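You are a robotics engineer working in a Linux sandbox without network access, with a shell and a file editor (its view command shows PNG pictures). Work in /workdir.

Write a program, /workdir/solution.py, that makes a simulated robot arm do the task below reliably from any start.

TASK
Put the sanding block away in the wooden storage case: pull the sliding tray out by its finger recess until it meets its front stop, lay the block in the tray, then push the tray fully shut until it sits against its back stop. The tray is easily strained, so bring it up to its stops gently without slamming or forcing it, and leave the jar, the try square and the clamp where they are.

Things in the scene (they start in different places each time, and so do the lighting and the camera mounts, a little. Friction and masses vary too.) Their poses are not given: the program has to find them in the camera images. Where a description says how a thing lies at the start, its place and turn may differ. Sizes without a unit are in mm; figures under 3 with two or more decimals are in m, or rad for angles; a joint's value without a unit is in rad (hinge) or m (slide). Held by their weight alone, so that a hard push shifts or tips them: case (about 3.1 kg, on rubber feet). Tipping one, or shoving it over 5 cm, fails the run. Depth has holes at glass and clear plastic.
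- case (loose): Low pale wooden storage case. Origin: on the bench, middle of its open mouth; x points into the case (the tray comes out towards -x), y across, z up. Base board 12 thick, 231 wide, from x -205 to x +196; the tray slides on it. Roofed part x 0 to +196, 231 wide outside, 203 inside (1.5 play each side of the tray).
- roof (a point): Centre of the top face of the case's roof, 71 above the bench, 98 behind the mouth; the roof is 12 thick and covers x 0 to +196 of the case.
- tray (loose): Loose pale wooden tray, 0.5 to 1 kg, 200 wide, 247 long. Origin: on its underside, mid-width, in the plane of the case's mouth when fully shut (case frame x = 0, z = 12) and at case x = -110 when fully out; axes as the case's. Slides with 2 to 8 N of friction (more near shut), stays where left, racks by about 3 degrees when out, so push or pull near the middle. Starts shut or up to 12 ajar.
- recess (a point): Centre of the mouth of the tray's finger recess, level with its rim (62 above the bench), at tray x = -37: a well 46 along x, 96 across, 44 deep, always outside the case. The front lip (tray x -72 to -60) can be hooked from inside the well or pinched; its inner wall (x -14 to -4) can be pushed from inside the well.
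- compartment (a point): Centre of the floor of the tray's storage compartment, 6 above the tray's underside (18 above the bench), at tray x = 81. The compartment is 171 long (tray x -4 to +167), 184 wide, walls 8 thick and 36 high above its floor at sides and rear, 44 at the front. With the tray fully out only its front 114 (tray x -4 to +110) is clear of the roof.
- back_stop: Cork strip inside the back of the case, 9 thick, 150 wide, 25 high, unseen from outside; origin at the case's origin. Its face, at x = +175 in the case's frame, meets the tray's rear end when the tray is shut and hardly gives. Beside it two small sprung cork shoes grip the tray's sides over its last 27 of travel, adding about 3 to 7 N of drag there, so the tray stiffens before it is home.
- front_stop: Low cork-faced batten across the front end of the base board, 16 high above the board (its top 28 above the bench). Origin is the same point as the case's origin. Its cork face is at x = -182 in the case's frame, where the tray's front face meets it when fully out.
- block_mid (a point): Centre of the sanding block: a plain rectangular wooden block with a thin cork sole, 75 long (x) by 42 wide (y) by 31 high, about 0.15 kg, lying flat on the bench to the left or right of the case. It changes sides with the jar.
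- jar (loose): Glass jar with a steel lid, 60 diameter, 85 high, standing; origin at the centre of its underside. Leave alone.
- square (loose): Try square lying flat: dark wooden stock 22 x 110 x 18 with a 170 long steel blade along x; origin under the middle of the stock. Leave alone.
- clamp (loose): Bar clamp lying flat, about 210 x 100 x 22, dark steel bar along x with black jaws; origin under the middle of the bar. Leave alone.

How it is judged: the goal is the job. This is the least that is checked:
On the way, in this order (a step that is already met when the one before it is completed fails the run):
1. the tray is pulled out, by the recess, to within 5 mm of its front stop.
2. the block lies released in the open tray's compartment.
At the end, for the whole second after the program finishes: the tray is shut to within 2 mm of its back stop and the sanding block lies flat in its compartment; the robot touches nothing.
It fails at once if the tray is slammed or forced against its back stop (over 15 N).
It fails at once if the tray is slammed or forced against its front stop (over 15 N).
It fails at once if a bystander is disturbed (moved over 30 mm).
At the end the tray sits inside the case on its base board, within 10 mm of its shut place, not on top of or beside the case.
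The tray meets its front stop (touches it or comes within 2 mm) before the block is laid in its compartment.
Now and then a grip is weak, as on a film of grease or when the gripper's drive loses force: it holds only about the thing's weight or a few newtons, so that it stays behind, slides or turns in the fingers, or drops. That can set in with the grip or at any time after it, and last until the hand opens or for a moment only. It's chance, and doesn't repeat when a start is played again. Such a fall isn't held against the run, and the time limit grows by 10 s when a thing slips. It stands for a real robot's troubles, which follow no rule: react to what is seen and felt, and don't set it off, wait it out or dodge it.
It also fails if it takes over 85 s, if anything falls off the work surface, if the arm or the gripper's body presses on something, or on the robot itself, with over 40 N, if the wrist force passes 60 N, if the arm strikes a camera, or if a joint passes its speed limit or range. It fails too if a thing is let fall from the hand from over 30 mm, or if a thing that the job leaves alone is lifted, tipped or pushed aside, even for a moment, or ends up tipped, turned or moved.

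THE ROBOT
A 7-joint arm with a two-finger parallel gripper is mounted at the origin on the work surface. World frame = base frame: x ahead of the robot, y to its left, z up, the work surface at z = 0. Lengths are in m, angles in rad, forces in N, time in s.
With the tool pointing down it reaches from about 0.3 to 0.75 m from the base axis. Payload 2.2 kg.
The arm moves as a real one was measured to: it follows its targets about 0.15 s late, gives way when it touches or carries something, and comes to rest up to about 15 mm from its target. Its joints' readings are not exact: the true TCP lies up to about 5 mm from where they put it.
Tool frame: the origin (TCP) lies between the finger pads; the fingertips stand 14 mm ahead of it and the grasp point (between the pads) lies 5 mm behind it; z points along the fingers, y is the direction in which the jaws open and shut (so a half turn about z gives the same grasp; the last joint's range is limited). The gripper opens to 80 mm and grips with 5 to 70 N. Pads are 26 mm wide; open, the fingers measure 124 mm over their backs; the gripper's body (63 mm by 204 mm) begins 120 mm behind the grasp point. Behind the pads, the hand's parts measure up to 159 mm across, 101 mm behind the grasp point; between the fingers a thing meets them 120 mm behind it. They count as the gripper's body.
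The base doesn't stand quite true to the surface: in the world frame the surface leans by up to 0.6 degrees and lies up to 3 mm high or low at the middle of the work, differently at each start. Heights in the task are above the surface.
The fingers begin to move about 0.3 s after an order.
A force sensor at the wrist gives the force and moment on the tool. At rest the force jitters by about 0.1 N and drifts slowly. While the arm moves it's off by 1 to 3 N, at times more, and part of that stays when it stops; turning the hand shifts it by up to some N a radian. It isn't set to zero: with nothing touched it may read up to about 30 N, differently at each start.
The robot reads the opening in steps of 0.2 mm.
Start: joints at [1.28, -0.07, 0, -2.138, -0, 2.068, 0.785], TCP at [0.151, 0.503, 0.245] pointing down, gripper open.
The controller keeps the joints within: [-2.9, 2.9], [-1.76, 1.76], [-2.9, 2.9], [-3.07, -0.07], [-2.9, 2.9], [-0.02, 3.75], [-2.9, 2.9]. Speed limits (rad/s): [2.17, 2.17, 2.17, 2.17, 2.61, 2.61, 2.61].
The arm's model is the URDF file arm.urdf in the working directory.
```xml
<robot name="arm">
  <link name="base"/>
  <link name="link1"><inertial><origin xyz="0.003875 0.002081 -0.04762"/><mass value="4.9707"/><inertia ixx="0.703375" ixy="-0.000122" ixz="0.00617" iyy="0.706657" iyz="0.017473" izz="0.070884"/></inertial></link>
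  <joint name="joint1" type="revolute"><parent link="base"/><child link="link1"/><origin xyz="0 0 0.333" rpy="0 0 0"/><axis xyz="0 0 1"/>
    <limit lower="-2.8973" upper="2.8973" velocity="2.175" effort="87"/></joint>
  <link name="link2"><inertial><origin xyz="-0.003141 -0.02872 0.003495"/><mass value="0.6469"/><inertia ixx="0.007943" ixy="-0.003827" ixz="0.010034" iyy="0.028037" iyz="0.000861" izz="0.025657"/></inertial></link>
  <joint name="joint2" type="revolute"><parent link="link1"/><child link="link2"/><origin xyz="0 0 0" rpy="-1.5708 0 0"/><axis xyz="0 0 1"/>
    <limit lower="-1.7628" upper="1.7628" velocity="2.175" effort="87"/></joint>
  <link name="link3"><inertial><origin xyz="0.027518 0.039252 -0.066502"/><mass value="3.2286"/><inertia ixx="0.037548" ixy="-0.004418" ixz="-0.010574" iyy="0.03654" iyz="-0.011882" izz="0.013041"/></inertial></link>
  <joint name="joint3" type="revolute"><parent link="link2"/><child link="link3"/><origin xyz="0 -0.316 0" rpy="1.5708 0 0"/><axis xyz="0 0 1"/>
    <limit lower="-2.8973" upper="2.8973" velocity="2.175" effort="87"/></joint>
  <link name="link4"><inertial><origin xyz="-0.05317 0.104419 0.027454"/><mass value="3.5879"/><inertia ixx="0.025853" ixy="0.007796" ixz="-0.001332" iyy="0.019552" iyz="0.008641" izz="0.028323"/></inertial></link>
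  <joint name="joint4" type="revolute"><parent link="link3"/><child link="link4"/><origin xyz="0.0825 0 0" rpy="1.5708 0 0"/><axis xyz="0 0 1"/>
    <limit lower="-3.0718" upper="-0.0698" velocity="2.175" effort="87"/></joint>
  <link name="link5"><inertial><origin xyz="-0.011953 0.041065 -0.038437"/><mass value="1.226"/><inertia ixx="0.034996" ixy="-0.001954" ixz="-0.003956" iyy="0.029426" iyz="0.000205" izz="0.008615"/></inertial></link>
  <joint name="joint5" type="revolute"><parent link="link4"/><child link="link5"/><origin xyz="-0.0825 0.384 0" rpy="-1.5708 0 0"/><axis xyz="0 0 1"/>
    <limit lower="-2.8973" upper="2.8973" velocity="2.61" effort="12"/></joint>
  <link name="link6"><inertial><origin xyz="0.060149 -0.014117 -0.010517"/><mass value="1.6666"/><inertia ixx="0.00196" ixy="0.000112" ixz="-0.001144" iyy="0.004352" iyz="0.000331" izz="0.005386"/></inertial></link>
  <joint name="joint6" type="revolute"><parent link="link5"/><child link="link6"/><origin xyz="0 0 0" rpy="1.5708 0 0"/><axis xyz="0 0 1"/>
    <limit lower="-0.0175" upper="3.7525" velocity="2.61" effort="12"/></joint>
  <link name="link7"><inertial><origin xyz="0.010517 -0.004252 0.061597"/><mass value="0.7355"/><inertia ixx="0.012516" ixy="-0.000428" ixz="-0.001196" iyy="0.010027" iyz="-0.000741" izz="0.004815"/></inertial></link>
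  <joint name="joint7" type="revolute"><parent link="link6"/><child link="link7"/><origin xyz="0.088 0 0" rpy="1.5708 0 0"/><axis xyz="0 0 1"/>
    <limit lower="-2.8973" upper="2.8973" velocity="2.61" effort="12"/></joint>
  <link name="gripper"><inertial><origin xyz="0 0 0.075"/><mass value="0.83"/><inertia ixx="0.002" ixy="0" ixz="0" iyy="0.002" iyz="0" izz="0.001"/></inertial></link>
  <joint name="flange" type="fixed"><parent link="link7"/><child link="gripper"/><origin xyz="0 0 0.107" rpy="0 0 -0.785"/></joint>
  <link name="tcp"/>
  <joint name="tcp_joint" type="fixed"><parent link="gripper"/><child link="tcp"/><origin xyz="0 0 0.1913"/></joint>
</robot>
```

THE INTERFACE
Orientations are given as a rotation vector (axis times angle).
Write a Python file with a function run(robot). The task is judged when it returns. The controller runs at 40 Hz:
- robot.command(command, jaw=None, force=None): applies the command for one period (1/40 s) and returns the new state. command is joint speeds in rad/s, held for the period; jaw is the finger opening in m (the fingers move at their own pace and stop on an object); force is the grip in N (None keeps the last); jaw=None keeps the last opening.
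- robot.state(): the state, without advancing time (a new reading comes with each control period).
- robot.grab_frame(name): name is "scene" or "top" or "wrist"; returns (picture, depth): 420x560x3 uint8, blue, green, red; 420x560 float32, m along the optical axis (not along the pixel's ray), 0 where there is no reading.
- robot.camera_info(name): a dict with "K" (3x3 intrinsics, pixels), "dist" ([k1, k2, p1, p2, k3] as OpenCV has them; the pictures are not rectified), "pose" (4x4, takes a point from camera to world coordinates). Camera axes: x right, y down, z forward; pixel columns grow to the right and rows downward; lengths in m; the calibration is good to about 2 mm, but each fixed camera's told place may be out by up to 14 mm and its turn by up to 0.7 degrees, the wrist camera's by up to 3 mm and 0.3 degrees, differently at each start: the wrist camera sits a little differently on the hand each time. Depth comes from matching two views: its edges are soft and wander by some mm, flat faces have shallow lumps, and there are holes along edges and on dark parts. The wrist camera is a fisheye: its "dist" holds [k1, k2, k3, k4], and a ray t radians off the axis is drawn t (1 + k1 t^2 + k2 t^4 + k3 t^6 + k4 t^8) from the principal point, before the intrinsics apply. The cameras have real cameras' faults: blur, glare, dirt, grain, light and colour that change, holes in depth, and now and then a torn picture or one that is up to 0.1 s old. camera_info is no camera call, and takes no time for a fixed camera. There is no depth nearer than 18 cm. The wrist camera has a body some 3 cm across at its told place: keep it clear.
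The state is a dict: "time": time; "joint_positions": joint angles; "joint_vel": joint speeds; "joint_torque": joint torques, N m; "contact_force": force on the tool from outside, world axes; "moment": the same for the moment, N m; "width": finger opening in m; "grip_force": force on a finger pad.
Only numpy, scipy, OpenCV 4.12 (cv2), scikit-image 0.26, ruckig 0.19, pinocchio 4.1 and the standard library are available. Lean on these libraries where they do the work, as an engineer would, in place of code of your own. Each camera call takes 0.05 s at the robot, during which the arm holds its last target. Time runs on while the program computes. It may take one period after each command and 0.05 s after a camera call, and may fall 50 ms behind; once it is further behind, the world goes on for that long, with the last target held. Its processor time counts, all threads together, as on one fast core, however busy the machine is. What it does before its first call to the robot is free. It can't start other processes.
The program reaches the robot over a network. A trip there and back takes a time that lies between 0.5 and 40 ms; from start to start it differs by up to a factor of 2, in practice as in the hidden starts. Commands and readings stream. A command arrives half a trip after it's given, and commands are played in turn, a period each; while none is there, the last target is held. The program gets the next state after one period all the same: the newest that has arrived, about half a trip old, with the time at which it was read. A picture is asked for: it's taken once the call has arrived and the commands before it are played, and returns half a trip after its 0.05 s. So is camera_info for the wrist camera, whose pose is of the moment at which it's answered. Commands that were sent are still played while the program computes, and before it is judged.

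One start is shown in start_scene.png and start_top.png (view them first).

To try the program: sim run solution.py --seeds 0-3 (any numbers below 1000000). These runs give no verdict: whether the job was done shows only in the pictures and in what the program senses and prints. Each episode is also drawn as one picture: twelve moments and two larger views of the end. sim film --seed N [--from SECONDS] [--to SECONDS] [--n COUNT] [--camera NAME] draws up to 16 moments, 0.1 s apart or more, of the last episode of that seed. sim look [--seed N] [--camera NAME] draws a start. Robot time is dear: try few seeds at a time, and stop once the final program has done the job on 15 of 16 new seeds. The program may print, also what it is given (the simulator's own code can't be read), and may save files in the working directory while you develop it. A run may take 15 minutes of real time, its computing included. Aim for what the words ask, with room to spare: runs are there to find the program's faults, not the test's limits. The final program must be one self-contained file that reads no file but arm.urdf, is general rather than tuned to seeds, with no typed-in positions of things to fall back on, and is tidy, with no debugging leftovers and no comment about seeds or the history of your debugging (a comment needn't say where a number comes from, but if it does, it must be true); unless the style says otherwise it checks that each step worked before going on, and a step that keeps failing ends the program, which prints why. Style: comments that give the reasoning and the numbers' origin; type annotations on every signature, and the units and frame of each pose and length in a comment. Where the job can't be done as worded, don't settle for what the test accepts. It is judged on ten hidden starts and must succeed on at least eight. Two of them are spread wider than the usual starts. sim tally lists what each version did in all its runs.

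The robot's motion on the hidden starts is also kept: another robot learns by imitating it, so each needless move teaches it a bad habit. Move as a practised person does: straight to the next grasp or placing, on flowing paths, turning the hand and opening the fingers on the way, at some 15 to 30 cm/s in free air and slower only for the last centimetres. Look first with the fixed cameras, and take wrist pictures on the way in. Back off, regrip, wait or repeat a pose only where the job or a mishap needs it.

View /workdir/start_scene.png

View /workdir/start_top.png

```bash
cd /workdir; ls -la; sim --help; sim run --help; nproc; python3 -V; python3 -c "import matplotlib; print('mpl')"
```

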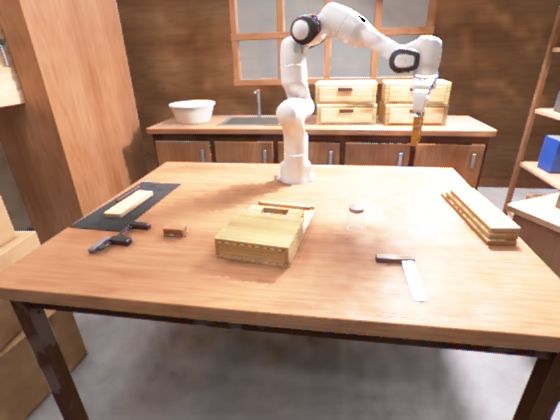

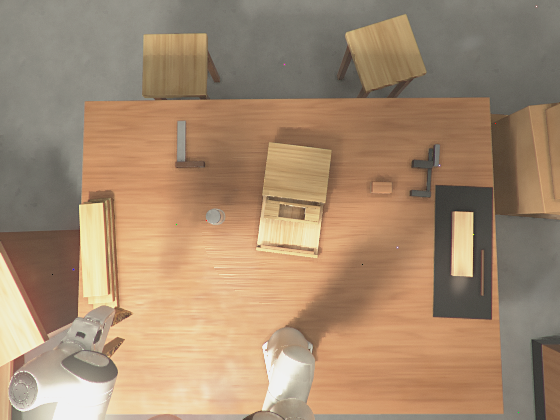

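```text
total 568
drwxr-xr-x  3 agent agent   4096 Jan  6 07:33 .
drwxr-xr-x 23 root  root    4096 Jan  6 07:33 ..
-rw-r--r--  1 agent agent   3568 Jan  1  1970 arm.urdf
drwxr-xr-x  2 agent agent   4096 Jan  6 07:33 pics
-rw-r--r--  1 agent agent 262816 Jan  1  1970 start_scene.png
-rw-r--r--  1 agent agent 295277 Jan  1  1970 start_top.png
usage: sim [-h] {run,look,film,tally} ...

positional arguments:
  {run,look,film,tally}

options:
  -h, --help            show this help message and exit
usage: sim run [-h] [--seeds SEEDS] [--film] program

positional arguments:
  program

options:
  -h, --help     show this help message and exit
  --seeds SEEDS
  --film
4
Python 3.13.15
Traceback (most recent call last):
  File "<string>", line 1, in <module>
    import matplotlib; print('mpl')
    ^^^^^^^^^^^^^^^^^
ModuleNotFoundError: No module named 'matplotlib'
```

```bash
cd /workdir; mkdir -p data; sim look --help; sim film --help; cat > probe.py <<'E'
import numpy as np, pickle, time, os
def run(robot):
    d={}
    for n in ("top","scene","wrist"):
        d[n]=(robot.grab_frame(n),robot.camera_info(n))
    d['top2']=robot.grab_frame('top')
    d['state']=robot.state()
    k=len(os.listdir('data'))
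    pickle.dump(d,open(f'data/s_{time.time_ns()}.pkl','wb'))
    np.set_printoptions(precision=4,suppress=True)
    for n in ("top","scene","wrist"): print(n,d[n][1])
    print(d['state'])
E
time sim run probe.py --seeds 0-7; ls -la data pics
```

```text
usage: sim look [-h] [--seed SEED] [--camera CAMERA]

options:
  -h, --help       show this help message and exit
  --seed SEED
  --camera CAMERA
usage: sim film [-h] [--seed SEED] [--from START] [--to STOP] [--n N]
                [--camera CAMERA]

options:
  -h, --help       show this help message and exit
  --seed SEED
  --from START
  --to STOP
  --n N
  --camera CAMERA
seed 0: ran (1.5 s)
  peaks (forces smoothed over 0.04 s; joint_speed as a share of its limit): {'wrist_N': 0.03, 'joint_speed': 0.0}
  printed:
    top {'K': array([[320.8888,   0.    , 280.62  ],
           [  0.    , 320.9413, 202.71  ],
           [  0.    ,   0.    ,   1.    ]]), 'dist': array([-0.0328,  0.0366, -0.0002,  0.    , -0.0126]), 'pose': array([[-0.013 , -0.9969,  0.0779,  0.4664],
           [-0.9999,  0.0133,  0.003 ,  0.0011],
           [-0.0041, -0.0778, -0.997 ,  1.2141],
           [ 0.    ,  0.    ,  0.    ,  1.    ]])}
    scene {'K': array([[343.5075,   0.    , 278.0038],
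           [  0.    , 343.0263, 209.6662],
           [  0.    ,   0.    ,   1.    ]]), 'dist': array([-0.0553,  0.0612, -0.0003,  0.0012, -0.0208]), 'pose': array([[-0.1416,  0.4375, -0.888 ,  1.5527],
           [ 0.9898,  0.079 , -0.1189,  0.1566],
           [ 0.0182, -0.8957, -0.4442,  0.5845],
           [ 0.    ,  0.    ,  0.    ,  1.    ]])}
    wrist {'K': array([[366.8875,   0.    , 279.5   ],
           [  0.    , 366.625 , 209.5   ],
           [  0.    ,   0.    ,   1.    ]]), 'dist': array([-0.012,  0.   ,  0.   ,  0.   ]), 'pose': array([[ 0.9579, -0.2783, -0.0706,  0.1825],
           [-0.2871, -0.928 , -0.2375,  0.5678],
           [ 0.0005,  0.2478, -0.9688,  0.4178],
           [ 0.    ,  0.    ,  0.    ,  1.    ]])}
    {'time': 0.2, 'joint_positions': array([ 1.28  , -0.0708,  0.    , -2.1402,  0.    ,  2.0679,  0.785 ]), 'joint_vel': array([-0.0003, -0.0003,  0.0003,  0.0005,  0.0008,  0.0002,  0.0004]), 'joint_torque': array([ -0.0513, -28.0505,  -0.1262,  23.0345,   0.553 ,   2.5117,
             0.0741]), 'contact_force': array([ 2.5064,  4.8654, -8.2469]), 'moment': array([ 0.1192, -0.1619, -0.0524]), 'grip_force': 0.0, 'width': 0.080445}
seed 1: ran (1.5 s)
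  peaks (forces smoothed over 0.04 s; joint_speed as a share of its limit): {'wrist_N': 0.04, 'joint_speed': 0.0}
  printed:
    top {'K': array([[320.8888,   0.    , 280.62  ],
           [  0.    , 320.9413, 202.71  ],
           [  0.    ,   0.    ,   1.    ]]), 'dist': array([-0.0328,  0.0366, -0.0002,  0.    , -0.0126]), 'pose': array([[-0.0199, -0.9966,  0.0802,  0.4489],
           [-0.9998,  0.0204,  0.0054,  0.0221],
           [-0.007 , -0.0801, -0.9968,  1.2269],
           [ 0.    ,  0.    ,  0.    ,  1.    ]])}
    scene {'K': array([[343.5075,   0.    , 278.0038],
           [  0.    , 343.0263, 209.6662],
           [  0.    ,   0.    ,   1.    ]]), 'dist': array([-0.0553,  0.0612, -0.0003,  0.0012, -0.0208]), 'pose': array([[-0.1174,  0.4151, -0.9022,  1.5633],
           [ 0.993 ,  0.0602, -0.1016,  0.141 ],
           [ 0.0122, -0.9078, -0.4193,  0.5265],
           [ 0.    ,  0.    ,  0.    ,  1.    ]])}
    wrist {'K': array([[366.8875,   0.    , 279.5   ],
           [  0.    , 366.625 , 209.5   ],
           [  0.    ,   0.    ,   1.    ]]), 'dist': array([-0.012,  0.   ,  0.   ,  0.   ]), 'pose': array([[ 0.9579, -0.2783, -0.0706,  0.1826],
           [-0.2871, -0.928 , -0.2375,  0.5678],
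           [ 0.0005,  0.2478, -0.9688,  0.4178],
           [ 0.    ,  0.    ,  0.    ,  1.    ]])}
    {'time': 0.2, 'joint_positions': array([ 1.28  , -0.0708,  0.    , -2.1402,  0.    ,  2.0679,  0.785 ]), 'joint_vel': array([-0.    , -0.0008, -0.0004, -0.    , -0.    ,  0.0001,  0.0001]), 'joint_torque': array([ -0.2249, -27.8239,  -0.3114,  23.0871,   0.5537,   2.5249,
             0.0669]), 'contact_force': array([ 0.6336, -4.8174, -2.1693]), 'moment': array([-0.0473,  0.0209, -0.0597]), 'grip_force': 0.0, 'width': 0.080445}
seed 2: ran (1.5 s)
  peaks (forces smoothed over 0.04 s; joint_speed as a share of its limit): {'wrist_N': 0.06, 'joint_speed': 0.0}
  printed:
    top {'K': array([[320.8888,   0.    , 280.62  ],
           [  0.    , 320.9413, 202.71  ],
           [  0.    ,   0.    ,   1.    ]]), 'dist': array([-0.0328,  0.0366, -0.0002,  0.    , -0.0126]), 'pose': array([[ 0.0132, -0.9959,  0.089 ,  0.455 ],
           [-0.9998, -0.0147, -0.0157,  0.026 ],
           [ 0.017 , -0.0888, -0.9959,  1.2398],
           [ 0.    ,  0.    ,  0.    ,  1.    ]])}
    scene {'K': array([[343.5075,   0.    , 278.0038],
           [  0.    , 343.0263, 209.6662],
           [  0.    ,   0.    ,   1.    ]]), 'dist': array([-0.0553,  0.0612, -0.0003,  0.0012, -0.0208]), 'pose': array([[-0.1501,  0.4386, -0.8861,  1.5684],
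           [ 0.9886,  0.0586, -0.1385,  0.1685],
           [-0.0088, -0.8968, -0.4424,  0.5613],
           [ 0.    ,  0.    ,  0.    ,  1.    ]])}
    wrist {'K': array([[366.8875,   0.    , 279.5   ],
           [  0.    , 366.625 , 209.5   ],
           [  0.    ,   0.    ,   1.    ]]), 'dist': array([-0.012,  0.   ,  0.   ,  0.   ]), 'pose': array([[ 0.9579, -0.2783, -0.0706,  0.1826],
           [-0.2871, -0.928 , -0.2375,  0.5677],
           [ 0.0005,  0.2478, -0.9688,  0.4178],
           [ 0.    ,  0.    ,  0.    ,  1.    ]])}
    {'time': 0.2, 'joint_positions': array([ 1.28  , -0.0708, -0.    , -2.1402, -0.    ,  2.0679,  0.785 ]), 'joint_vel': array([ 0.    ,  0.0001,  0.0001,  0.0004, -0.0003,  0.0005,  0.    ]), 'joint_torque': array([ -0.0063, -28.0998,  -0.075 ,  23.0227,   0.5532,   2.5078,
             0.0723]), 'contact_force': array([-0.2706, -1.8192, -7.1626]), 'moment': array([ 0.0691,  0.0916, -0.0175]), 'grip_force': 0.0, 'width': 0.080445}
seed 3: ran (1.5 s)
  peaks (forces smoothed over 0.04 s; joint_speed as a share of its limit): {'wrist_N': 0.06, 'joint_speed': 0.0}
  printed:
    top {'K': array([[320.8888,   0.    , 280.62  ],
           [  0.    , 320.9413, 202.71  ],
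           [  0.    ,   0.    ,   1.    ]]), 'dist': array([-0.0328,  0.0366, -0.0002,  0.    , -0.0126]), 'pose': array([[ 0.0238, -0.9977,  0.0634,  0.457 ],
           [-0.9997, -0.0233,  0.0085,  0.0147],
           [-0.007 , -0.0636, -0.998 ,  1.2365],
           [ 0.    ,  0.    ,  0.    ,  1.    ]])}
    scene {'K': array([[343.5075,   0.    , 278.0038],
           [  0.    , 343.0263, 209.6662],
           [  0.    ,   0.    ,   1.    ]]), 'dist': array([-0.0553,  0.0612, -0.0003,  0.0012, -0.0208]), 'pose': array([[-0.1436,  0.4484, -0.8822,  1.5656],
           [ 0.9896,  0.0578, -0.1317,  0.1572],
           [-0.0081, -0.8919, -0.4521,  0.5691],
           [ 0.    ,  0.    ,  0.    ,  1.    ]])}
    wrist {'K': array([[366.8875,   0.    , 279.5   ],
           [  0.    , 366.625 , 209.5   ],
           [  0.    ,   0.    ,   1.    ]]), 'dist': array([-0.012,  0.   ,  0.   ,  0.   ]), 'pose': array([[ 0.9579, -0.2783, -0.0706,  0.1826],
           [-0.2871, -0.928 , -0.2375,  0.5677],
           [ 0.0005,  0.2478, -0.9688,  0.4178],
           [ 0.    ,  0.    ,  0.    ,  1.    ]])}
    {'time': 0.2, 'joint_positions': array([ 1.28  , -0.0708, -0.    , -2.1402,  0.    ,  2.0679,  0.785 ]), 'joint_vel': array([ 0.0003,  0.0002, -0.0005,  0.0009,  0.0002, -0.0003,  0.0006]), 'joint_torque': array([  0.2468, -28.0533,   0.1817,  23.0315,   0.5596,   2.504 ,
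             0.0709]), 'contact_force': array([2.3268, 0.0295, 0.4599]), 'moment': array([-0.0079, -0.0283, -0.0133]), 'grip_force': 0.0, 'width': 0.080445}
seed 4: ran (1.5 s)
  peaks (forces smoothed over 0.04 s; joint_speed as a share of its limit): {'wrist_N': 0.06, 'joint_speed': 0.0}
  printed:
    top {'K': array([[320.8888,   0.    , 280.62  ],
           [  0.    , 320.9413, 202.71  ],
           [  0.    ,   0.    ,   1.    ]]), 'dist': array([-0.0328,  0.0366, -0.0002,  0.    , -0.0126]), 'pose': array([[ 0.0066, -0.9963,  0.0856,  0.4487],
           [-0.9999, -0.0054,  0.0149,  0.0094],
           [-0.0144, -0.0856, -0.9962,  1.2297],
           [ 0.    ,  0.    ,  0.    ,  1.    ]])}
    scene {'K': array([[343.5075,   0.    , 278.0038],
           [  0.    , 343.0263, 209.6662],
           [  0.    ,   0.    ,   1.    ]]), 'dist': array([-0.0553,  0.0612, -0.0003,  0.0012, -0.0208]), 'pose': array([[-0.1373,  0.4107, -0.9014,  1.5712],
           [ 0.9905,  0.0483, -0.1288,  0.1825],
           [-0.0094, -0.9105, -0.4134,  0.564 ],
           [ 0.    ,  0.    ,  0.    ,  1.    ]])}
    wrist {'K': array([[366.8875,   0.    , 279.5   ],
           [  0.    , 366.625 , 209.5   ],
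           [  0.    ,   0.    ,   1.    ]]), 'dist': array([-0.012,  0.   ,  0.   ,  0.   ]), 'pose': array([[ 0.9579, -0.2783, -0.0706,  0.1826],
           [-0.2871, -0.928 , -0.2375,  0.5678],
           [ 0.0005,  0.2478, -0.9688,  0.4178],
           [ 0.    ,  0.    ,  0.    ,  1.    ]])}
    {'time': 0.2, 'joint_positions': array([ 1.28  , -0.0708, -0.    , -2.1402,  0.    ,  2.0679,  0.785 ]), 'joint_vel': array([-0.    ,  0.0008,  0.0003,  0.0003, -0.    , -0.0004, -0.0002]), 'joint_torque': array([ -0.1487, -27.8184,  -0.2362,  23.0885,   0.5551,   2.5252,
             0.0696]), 'contact_force': array([-5.8474, -0.5893, -1.7947]), 'moment': array([-0.0098,  0.1744, -0.055 ]), 'grip_force': 0.0, 'width': 0.080445}
seed 5: ran (1.5 s)
  peaks (forces smoothed over 0.04 s; joint_speed as a share of its limit): {'wrist_N': 0.03, 'joint_speed': 0.0}
  printed:
    top {'K': array([[320.8888,   0.    , 280.62  ],
           [  0.    , 320.9413, 202.71  ],
           [  0.    ,   0.    ,   1.    ]]), 'dist': array([-0.0328,  0.0366, -0.0002,  0.    , -0.0126]), 'pose': array([[-0.0216, -0.997 ,  0.0747,  0.4531],
           [-0.9997,  0.0208, -0.0105,  0.0203],
           [ 0.0089, -0.0749, -0.9972,  1.2154],
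           [ 0.    ,  0.    ,  0.    ,  1.    ]])}
    scene {'K': array([[343.5075,   0.    , 278.0038],
           [  0.    , 343.0263, 209.6662],
           [  0.    ,   0.    ,   1.    ]]), 'dist': array([-0.0553,  0.0612, -0.0003,  0.0012, -0.0208]), 'pose': array([[-0.1535,  0.4219, -0.8936,  1.5629],
           [ 0.9878,  0.0891, -0.1277,  0.1478],
           [ 0.0258, -0.9023, -0.4304,  0.5638],
           [ 0.    ,  0.    ,  0.    ,  1.    ]])}
    wrist {'K': array([[366.8875,   0.    , 279.5   ],
           [  0.    , 366.625 , 209.5   ],
           [  0.    ,   0.    ,   1.    ]]), 'dist': array([-0.012,  0.   ,  0.   ,  0.   ]), 'pose': array([[ 0.9579, -0.2783, -0.0706,  0.1826],
           [-0.2871, -0.928 , -0.2375,  0.5677],
           [ 0.0005,  0.2478, -0.9688,  0.4178],
           [ 0.    ,  0.    ,  0.    ,  1.    ]])}
    {'time': 0.2, 'joint_positions': array([ 1.28  , -0.0708, -0.    , -2.1402, -0.    ,  2.0679,  0.785 ]), 'joint_vel': array([ 0.0004, -0.0001,  0.0001,  0.0001, -0.0001,  0.0005,  0.0002]), 'joint_torque': array([ -0.0691, -28.1297,  -0.1477,  23.0134,   0.5489,   2.5072,
             0.0737]), 'contact_force': array([ 1.014 , -5.7954, -1.0311]), 'moment': array([-0.3188, -0.105 ,  0.2243]), 'grip_force': 0.0, 'width': 0.080445}
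seed 6: ran (1.5 s)
  peaks (forces smoothed over 0.04 s; joint_speed as a share of its limit): {'wrist_N': 0.02, 'joint_speed': 0.0}
  printed:
    top {'K': array([[320.8888,   0.    , 280.62  ],
           [  0.    , 320.9413, 202.71  ],
           [  0.    ,   0.    ,   1.    ]]), 'dist': array([-0.0328,  0.0366, -0.0002,  0.    , -0.0126]), 'pose': array([[ 0.0159, -0.9982,  0.0581,  0.4853],
           [-0.9999, -0.0161, -0.004 ,  0.0046],
           [ 0.0049, -0.058 , -0.9983,  1.2271],
           [ 0.    ,  0.    ,  0.    ,  1.    ]])}
    scene {'K': array([[343.5075,   0.    , 278.0038],
           [  0.    , 343.0263, 209.6662],
           [  0.    ,   0.    ,   1.    ]]), 'dist': array([-0.0553,  0.0612, -0.0003,  0.0012, -0.0208]), 'pose': array([[-0.135 ,  0.4339, -0.8908,  1.5602],
           [ 0.9908,  0.0646, -0.1187,  0.1598],
           [ 0.006 , -0.8986, -0.4387,  0.568 ],
           [ 0.    ,  0.    ,  0.    ,  1.    ]])}
    wrist {'K': array([[366.8875,   0.    , 279.5   ],
           [  0.    , 366.625 , 209.5   ],
           [  0.    ,   0.    ,   1.    ]]), 'dist': array([-0.012,  0.   ,  0.   ,  0.   ]), 'pose': array([[ 0.9579, -0.2783, -0.0706,  0.1826],
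           [-0.2871, -0.928 , -0.2375,  0.5677],
           [ 0.0005,  0.2478, -0.9688,  0.4178],
           [ 0.    ,  0.    ,  0.    ,  1.    ]])}
    {'time': 0.2, 'joint_positions': array([ 1.28  , -0.0708, -0.    , -2.1402, -0.    ,  2.0679,  0.785 ]), 'joint_vel': array([-0.0004, -0.0006,  0.0004, -0.    , -0.0008, -0.0005,  0.    ]), 'joint_torque': array([ -0.2107, -27.8949,  -0.2949,  23.0726,   0.5534,   2.515 ,
             0.0686]), 'contact_force': array([-2.4355,  6.5234,  0.6344]), 'moment': array([0.1675, 0.0511, 0.057 ]), 'grip_force': 0.0, 'width': 0.080445}
seed 7: ran (1.5 s)
  peaks (forces smoothed over 0.04 s; joint_speed as a share of its limit): {'wrist_N': 0.04, 'joint_speed': 0.0}
  printed:
    top {'K': array([[320.8888,   0.    , 280.62  ],
           [  0.    , 320.9413, 202.71  ],
           [  0.    ,   0.    ,   1.    ]]), 'dist': array([-0.0328,  0.0366, -0.0002,  0.    , -0.0126]), 'pose': array([[ 0.0336, -0.9942,  0.1025,  0.4279],
           [-0.9992, -0.0312,  0.025 , -0.002 ],
           [-0.0217, -0.1033, -0.9944,  1.2131],
           [ 0.    ,  0.    ,  0.    ,  1.    ]])}
    scene {'K': array([[343.5075,   0.    , 278.0038],
           [  0.    , 343.0263, 209.6662],
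           [  0.    ,   0.    ,   1.    ]]), 'dist': array([-0.0553,  0.0612, -0.0003,  0.0012, -0.0208]), 'pose': array([[-0.1255,  0.4249, -0.8965,  1.5422],
           [ 0.992 ,  0.0414, -0.1192,  0.1449],
           [-0.0135, -0.9043, -0.4267,  0.5443],
           [ 0.    ,  0.    ,  0.    ,  1.    ]])}
    wrist {'K': array([[366.8875,   0.    , 279.5   ],
           [  0.    , 366.625 , 209.5   ],
           [  0.    ,   0.    ,   1.    ]]), 'dist': array([-0.012,  0.   ,  0.   ,  0.   ]), 'pose': array([[ 0.9579, -0.2783, -0.0706,  0.1826],
           [-0.2871, -0.928 , -0.2375,  0.5677],
           [ 0.0005,  0.2478, -0.9688,  0.4178],
           [ 0.    ,  0.    ,  0.    ,  1.    ]])}
    {'time': 0.2, 'joint_positions': array([ 1.28  , -0.0708,  0.    , -2.1402,  0.    ,  2.0679,  0.785 ]), 'joint_vel': array([ 0.0003, -0.    ,  0.0001,  0.0002, -0.0005,  0.0002,  0.0001]), 'joint_torque': array([  0.0687, -28.1577,  -0.0068,  23.0059,   0.5534,   2.5018,
             0.0691]), 'contact_force': array([ 1.371 , -4.7289,  0.5529]), 'moment': array([-0.0955, -0.0408,  0.0117]), 'grip_force': 0.0, 'width': 0.080445}
8 run
data:
total 51496
drwxr-xr-x 2 agent agent    4096 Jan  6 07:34 .
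drwxr-xr-x 4 agent agent    4096 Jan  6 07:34 ..
-rw-r--r-- 1 agent agent 6587750 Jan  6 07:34 s_1799220866786789145.pkl
-rw-r--r-- 1 agent agent 6587750 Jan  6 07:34 s_1799220866792736539.pkl
-rw-r--r-- 1 agent agent 6587750 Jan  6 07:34 s_1799220866908096746.pkl
-rw-r--r-- 1 agent agent 6587750 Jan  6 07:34 s_1799220866940883640.pkl
-rw-r--r-- 1 agent agent 6587750 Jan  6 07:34 s_1799220874245383954.pkl
-rw-r--r-- 1 agent agent 6587750 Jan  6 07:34 s_1799220874414946776.pkl
-rw-r--r-- 1 agent agent 6587750 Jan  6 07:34 s_1799220874476305578.pkl
-rw-r--r-- 1 agent agent 6587750 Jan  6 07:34 s_1799220875165774898.pkl

pics:
total 8
drwxr-xr-x 2 agent agent 4096 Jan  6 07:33 .
drwxr-xr-x 4 agent agent 4096 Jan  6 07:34 ..

real	0m16.533s
user	0m0.051s
sys	0m0.004s
```

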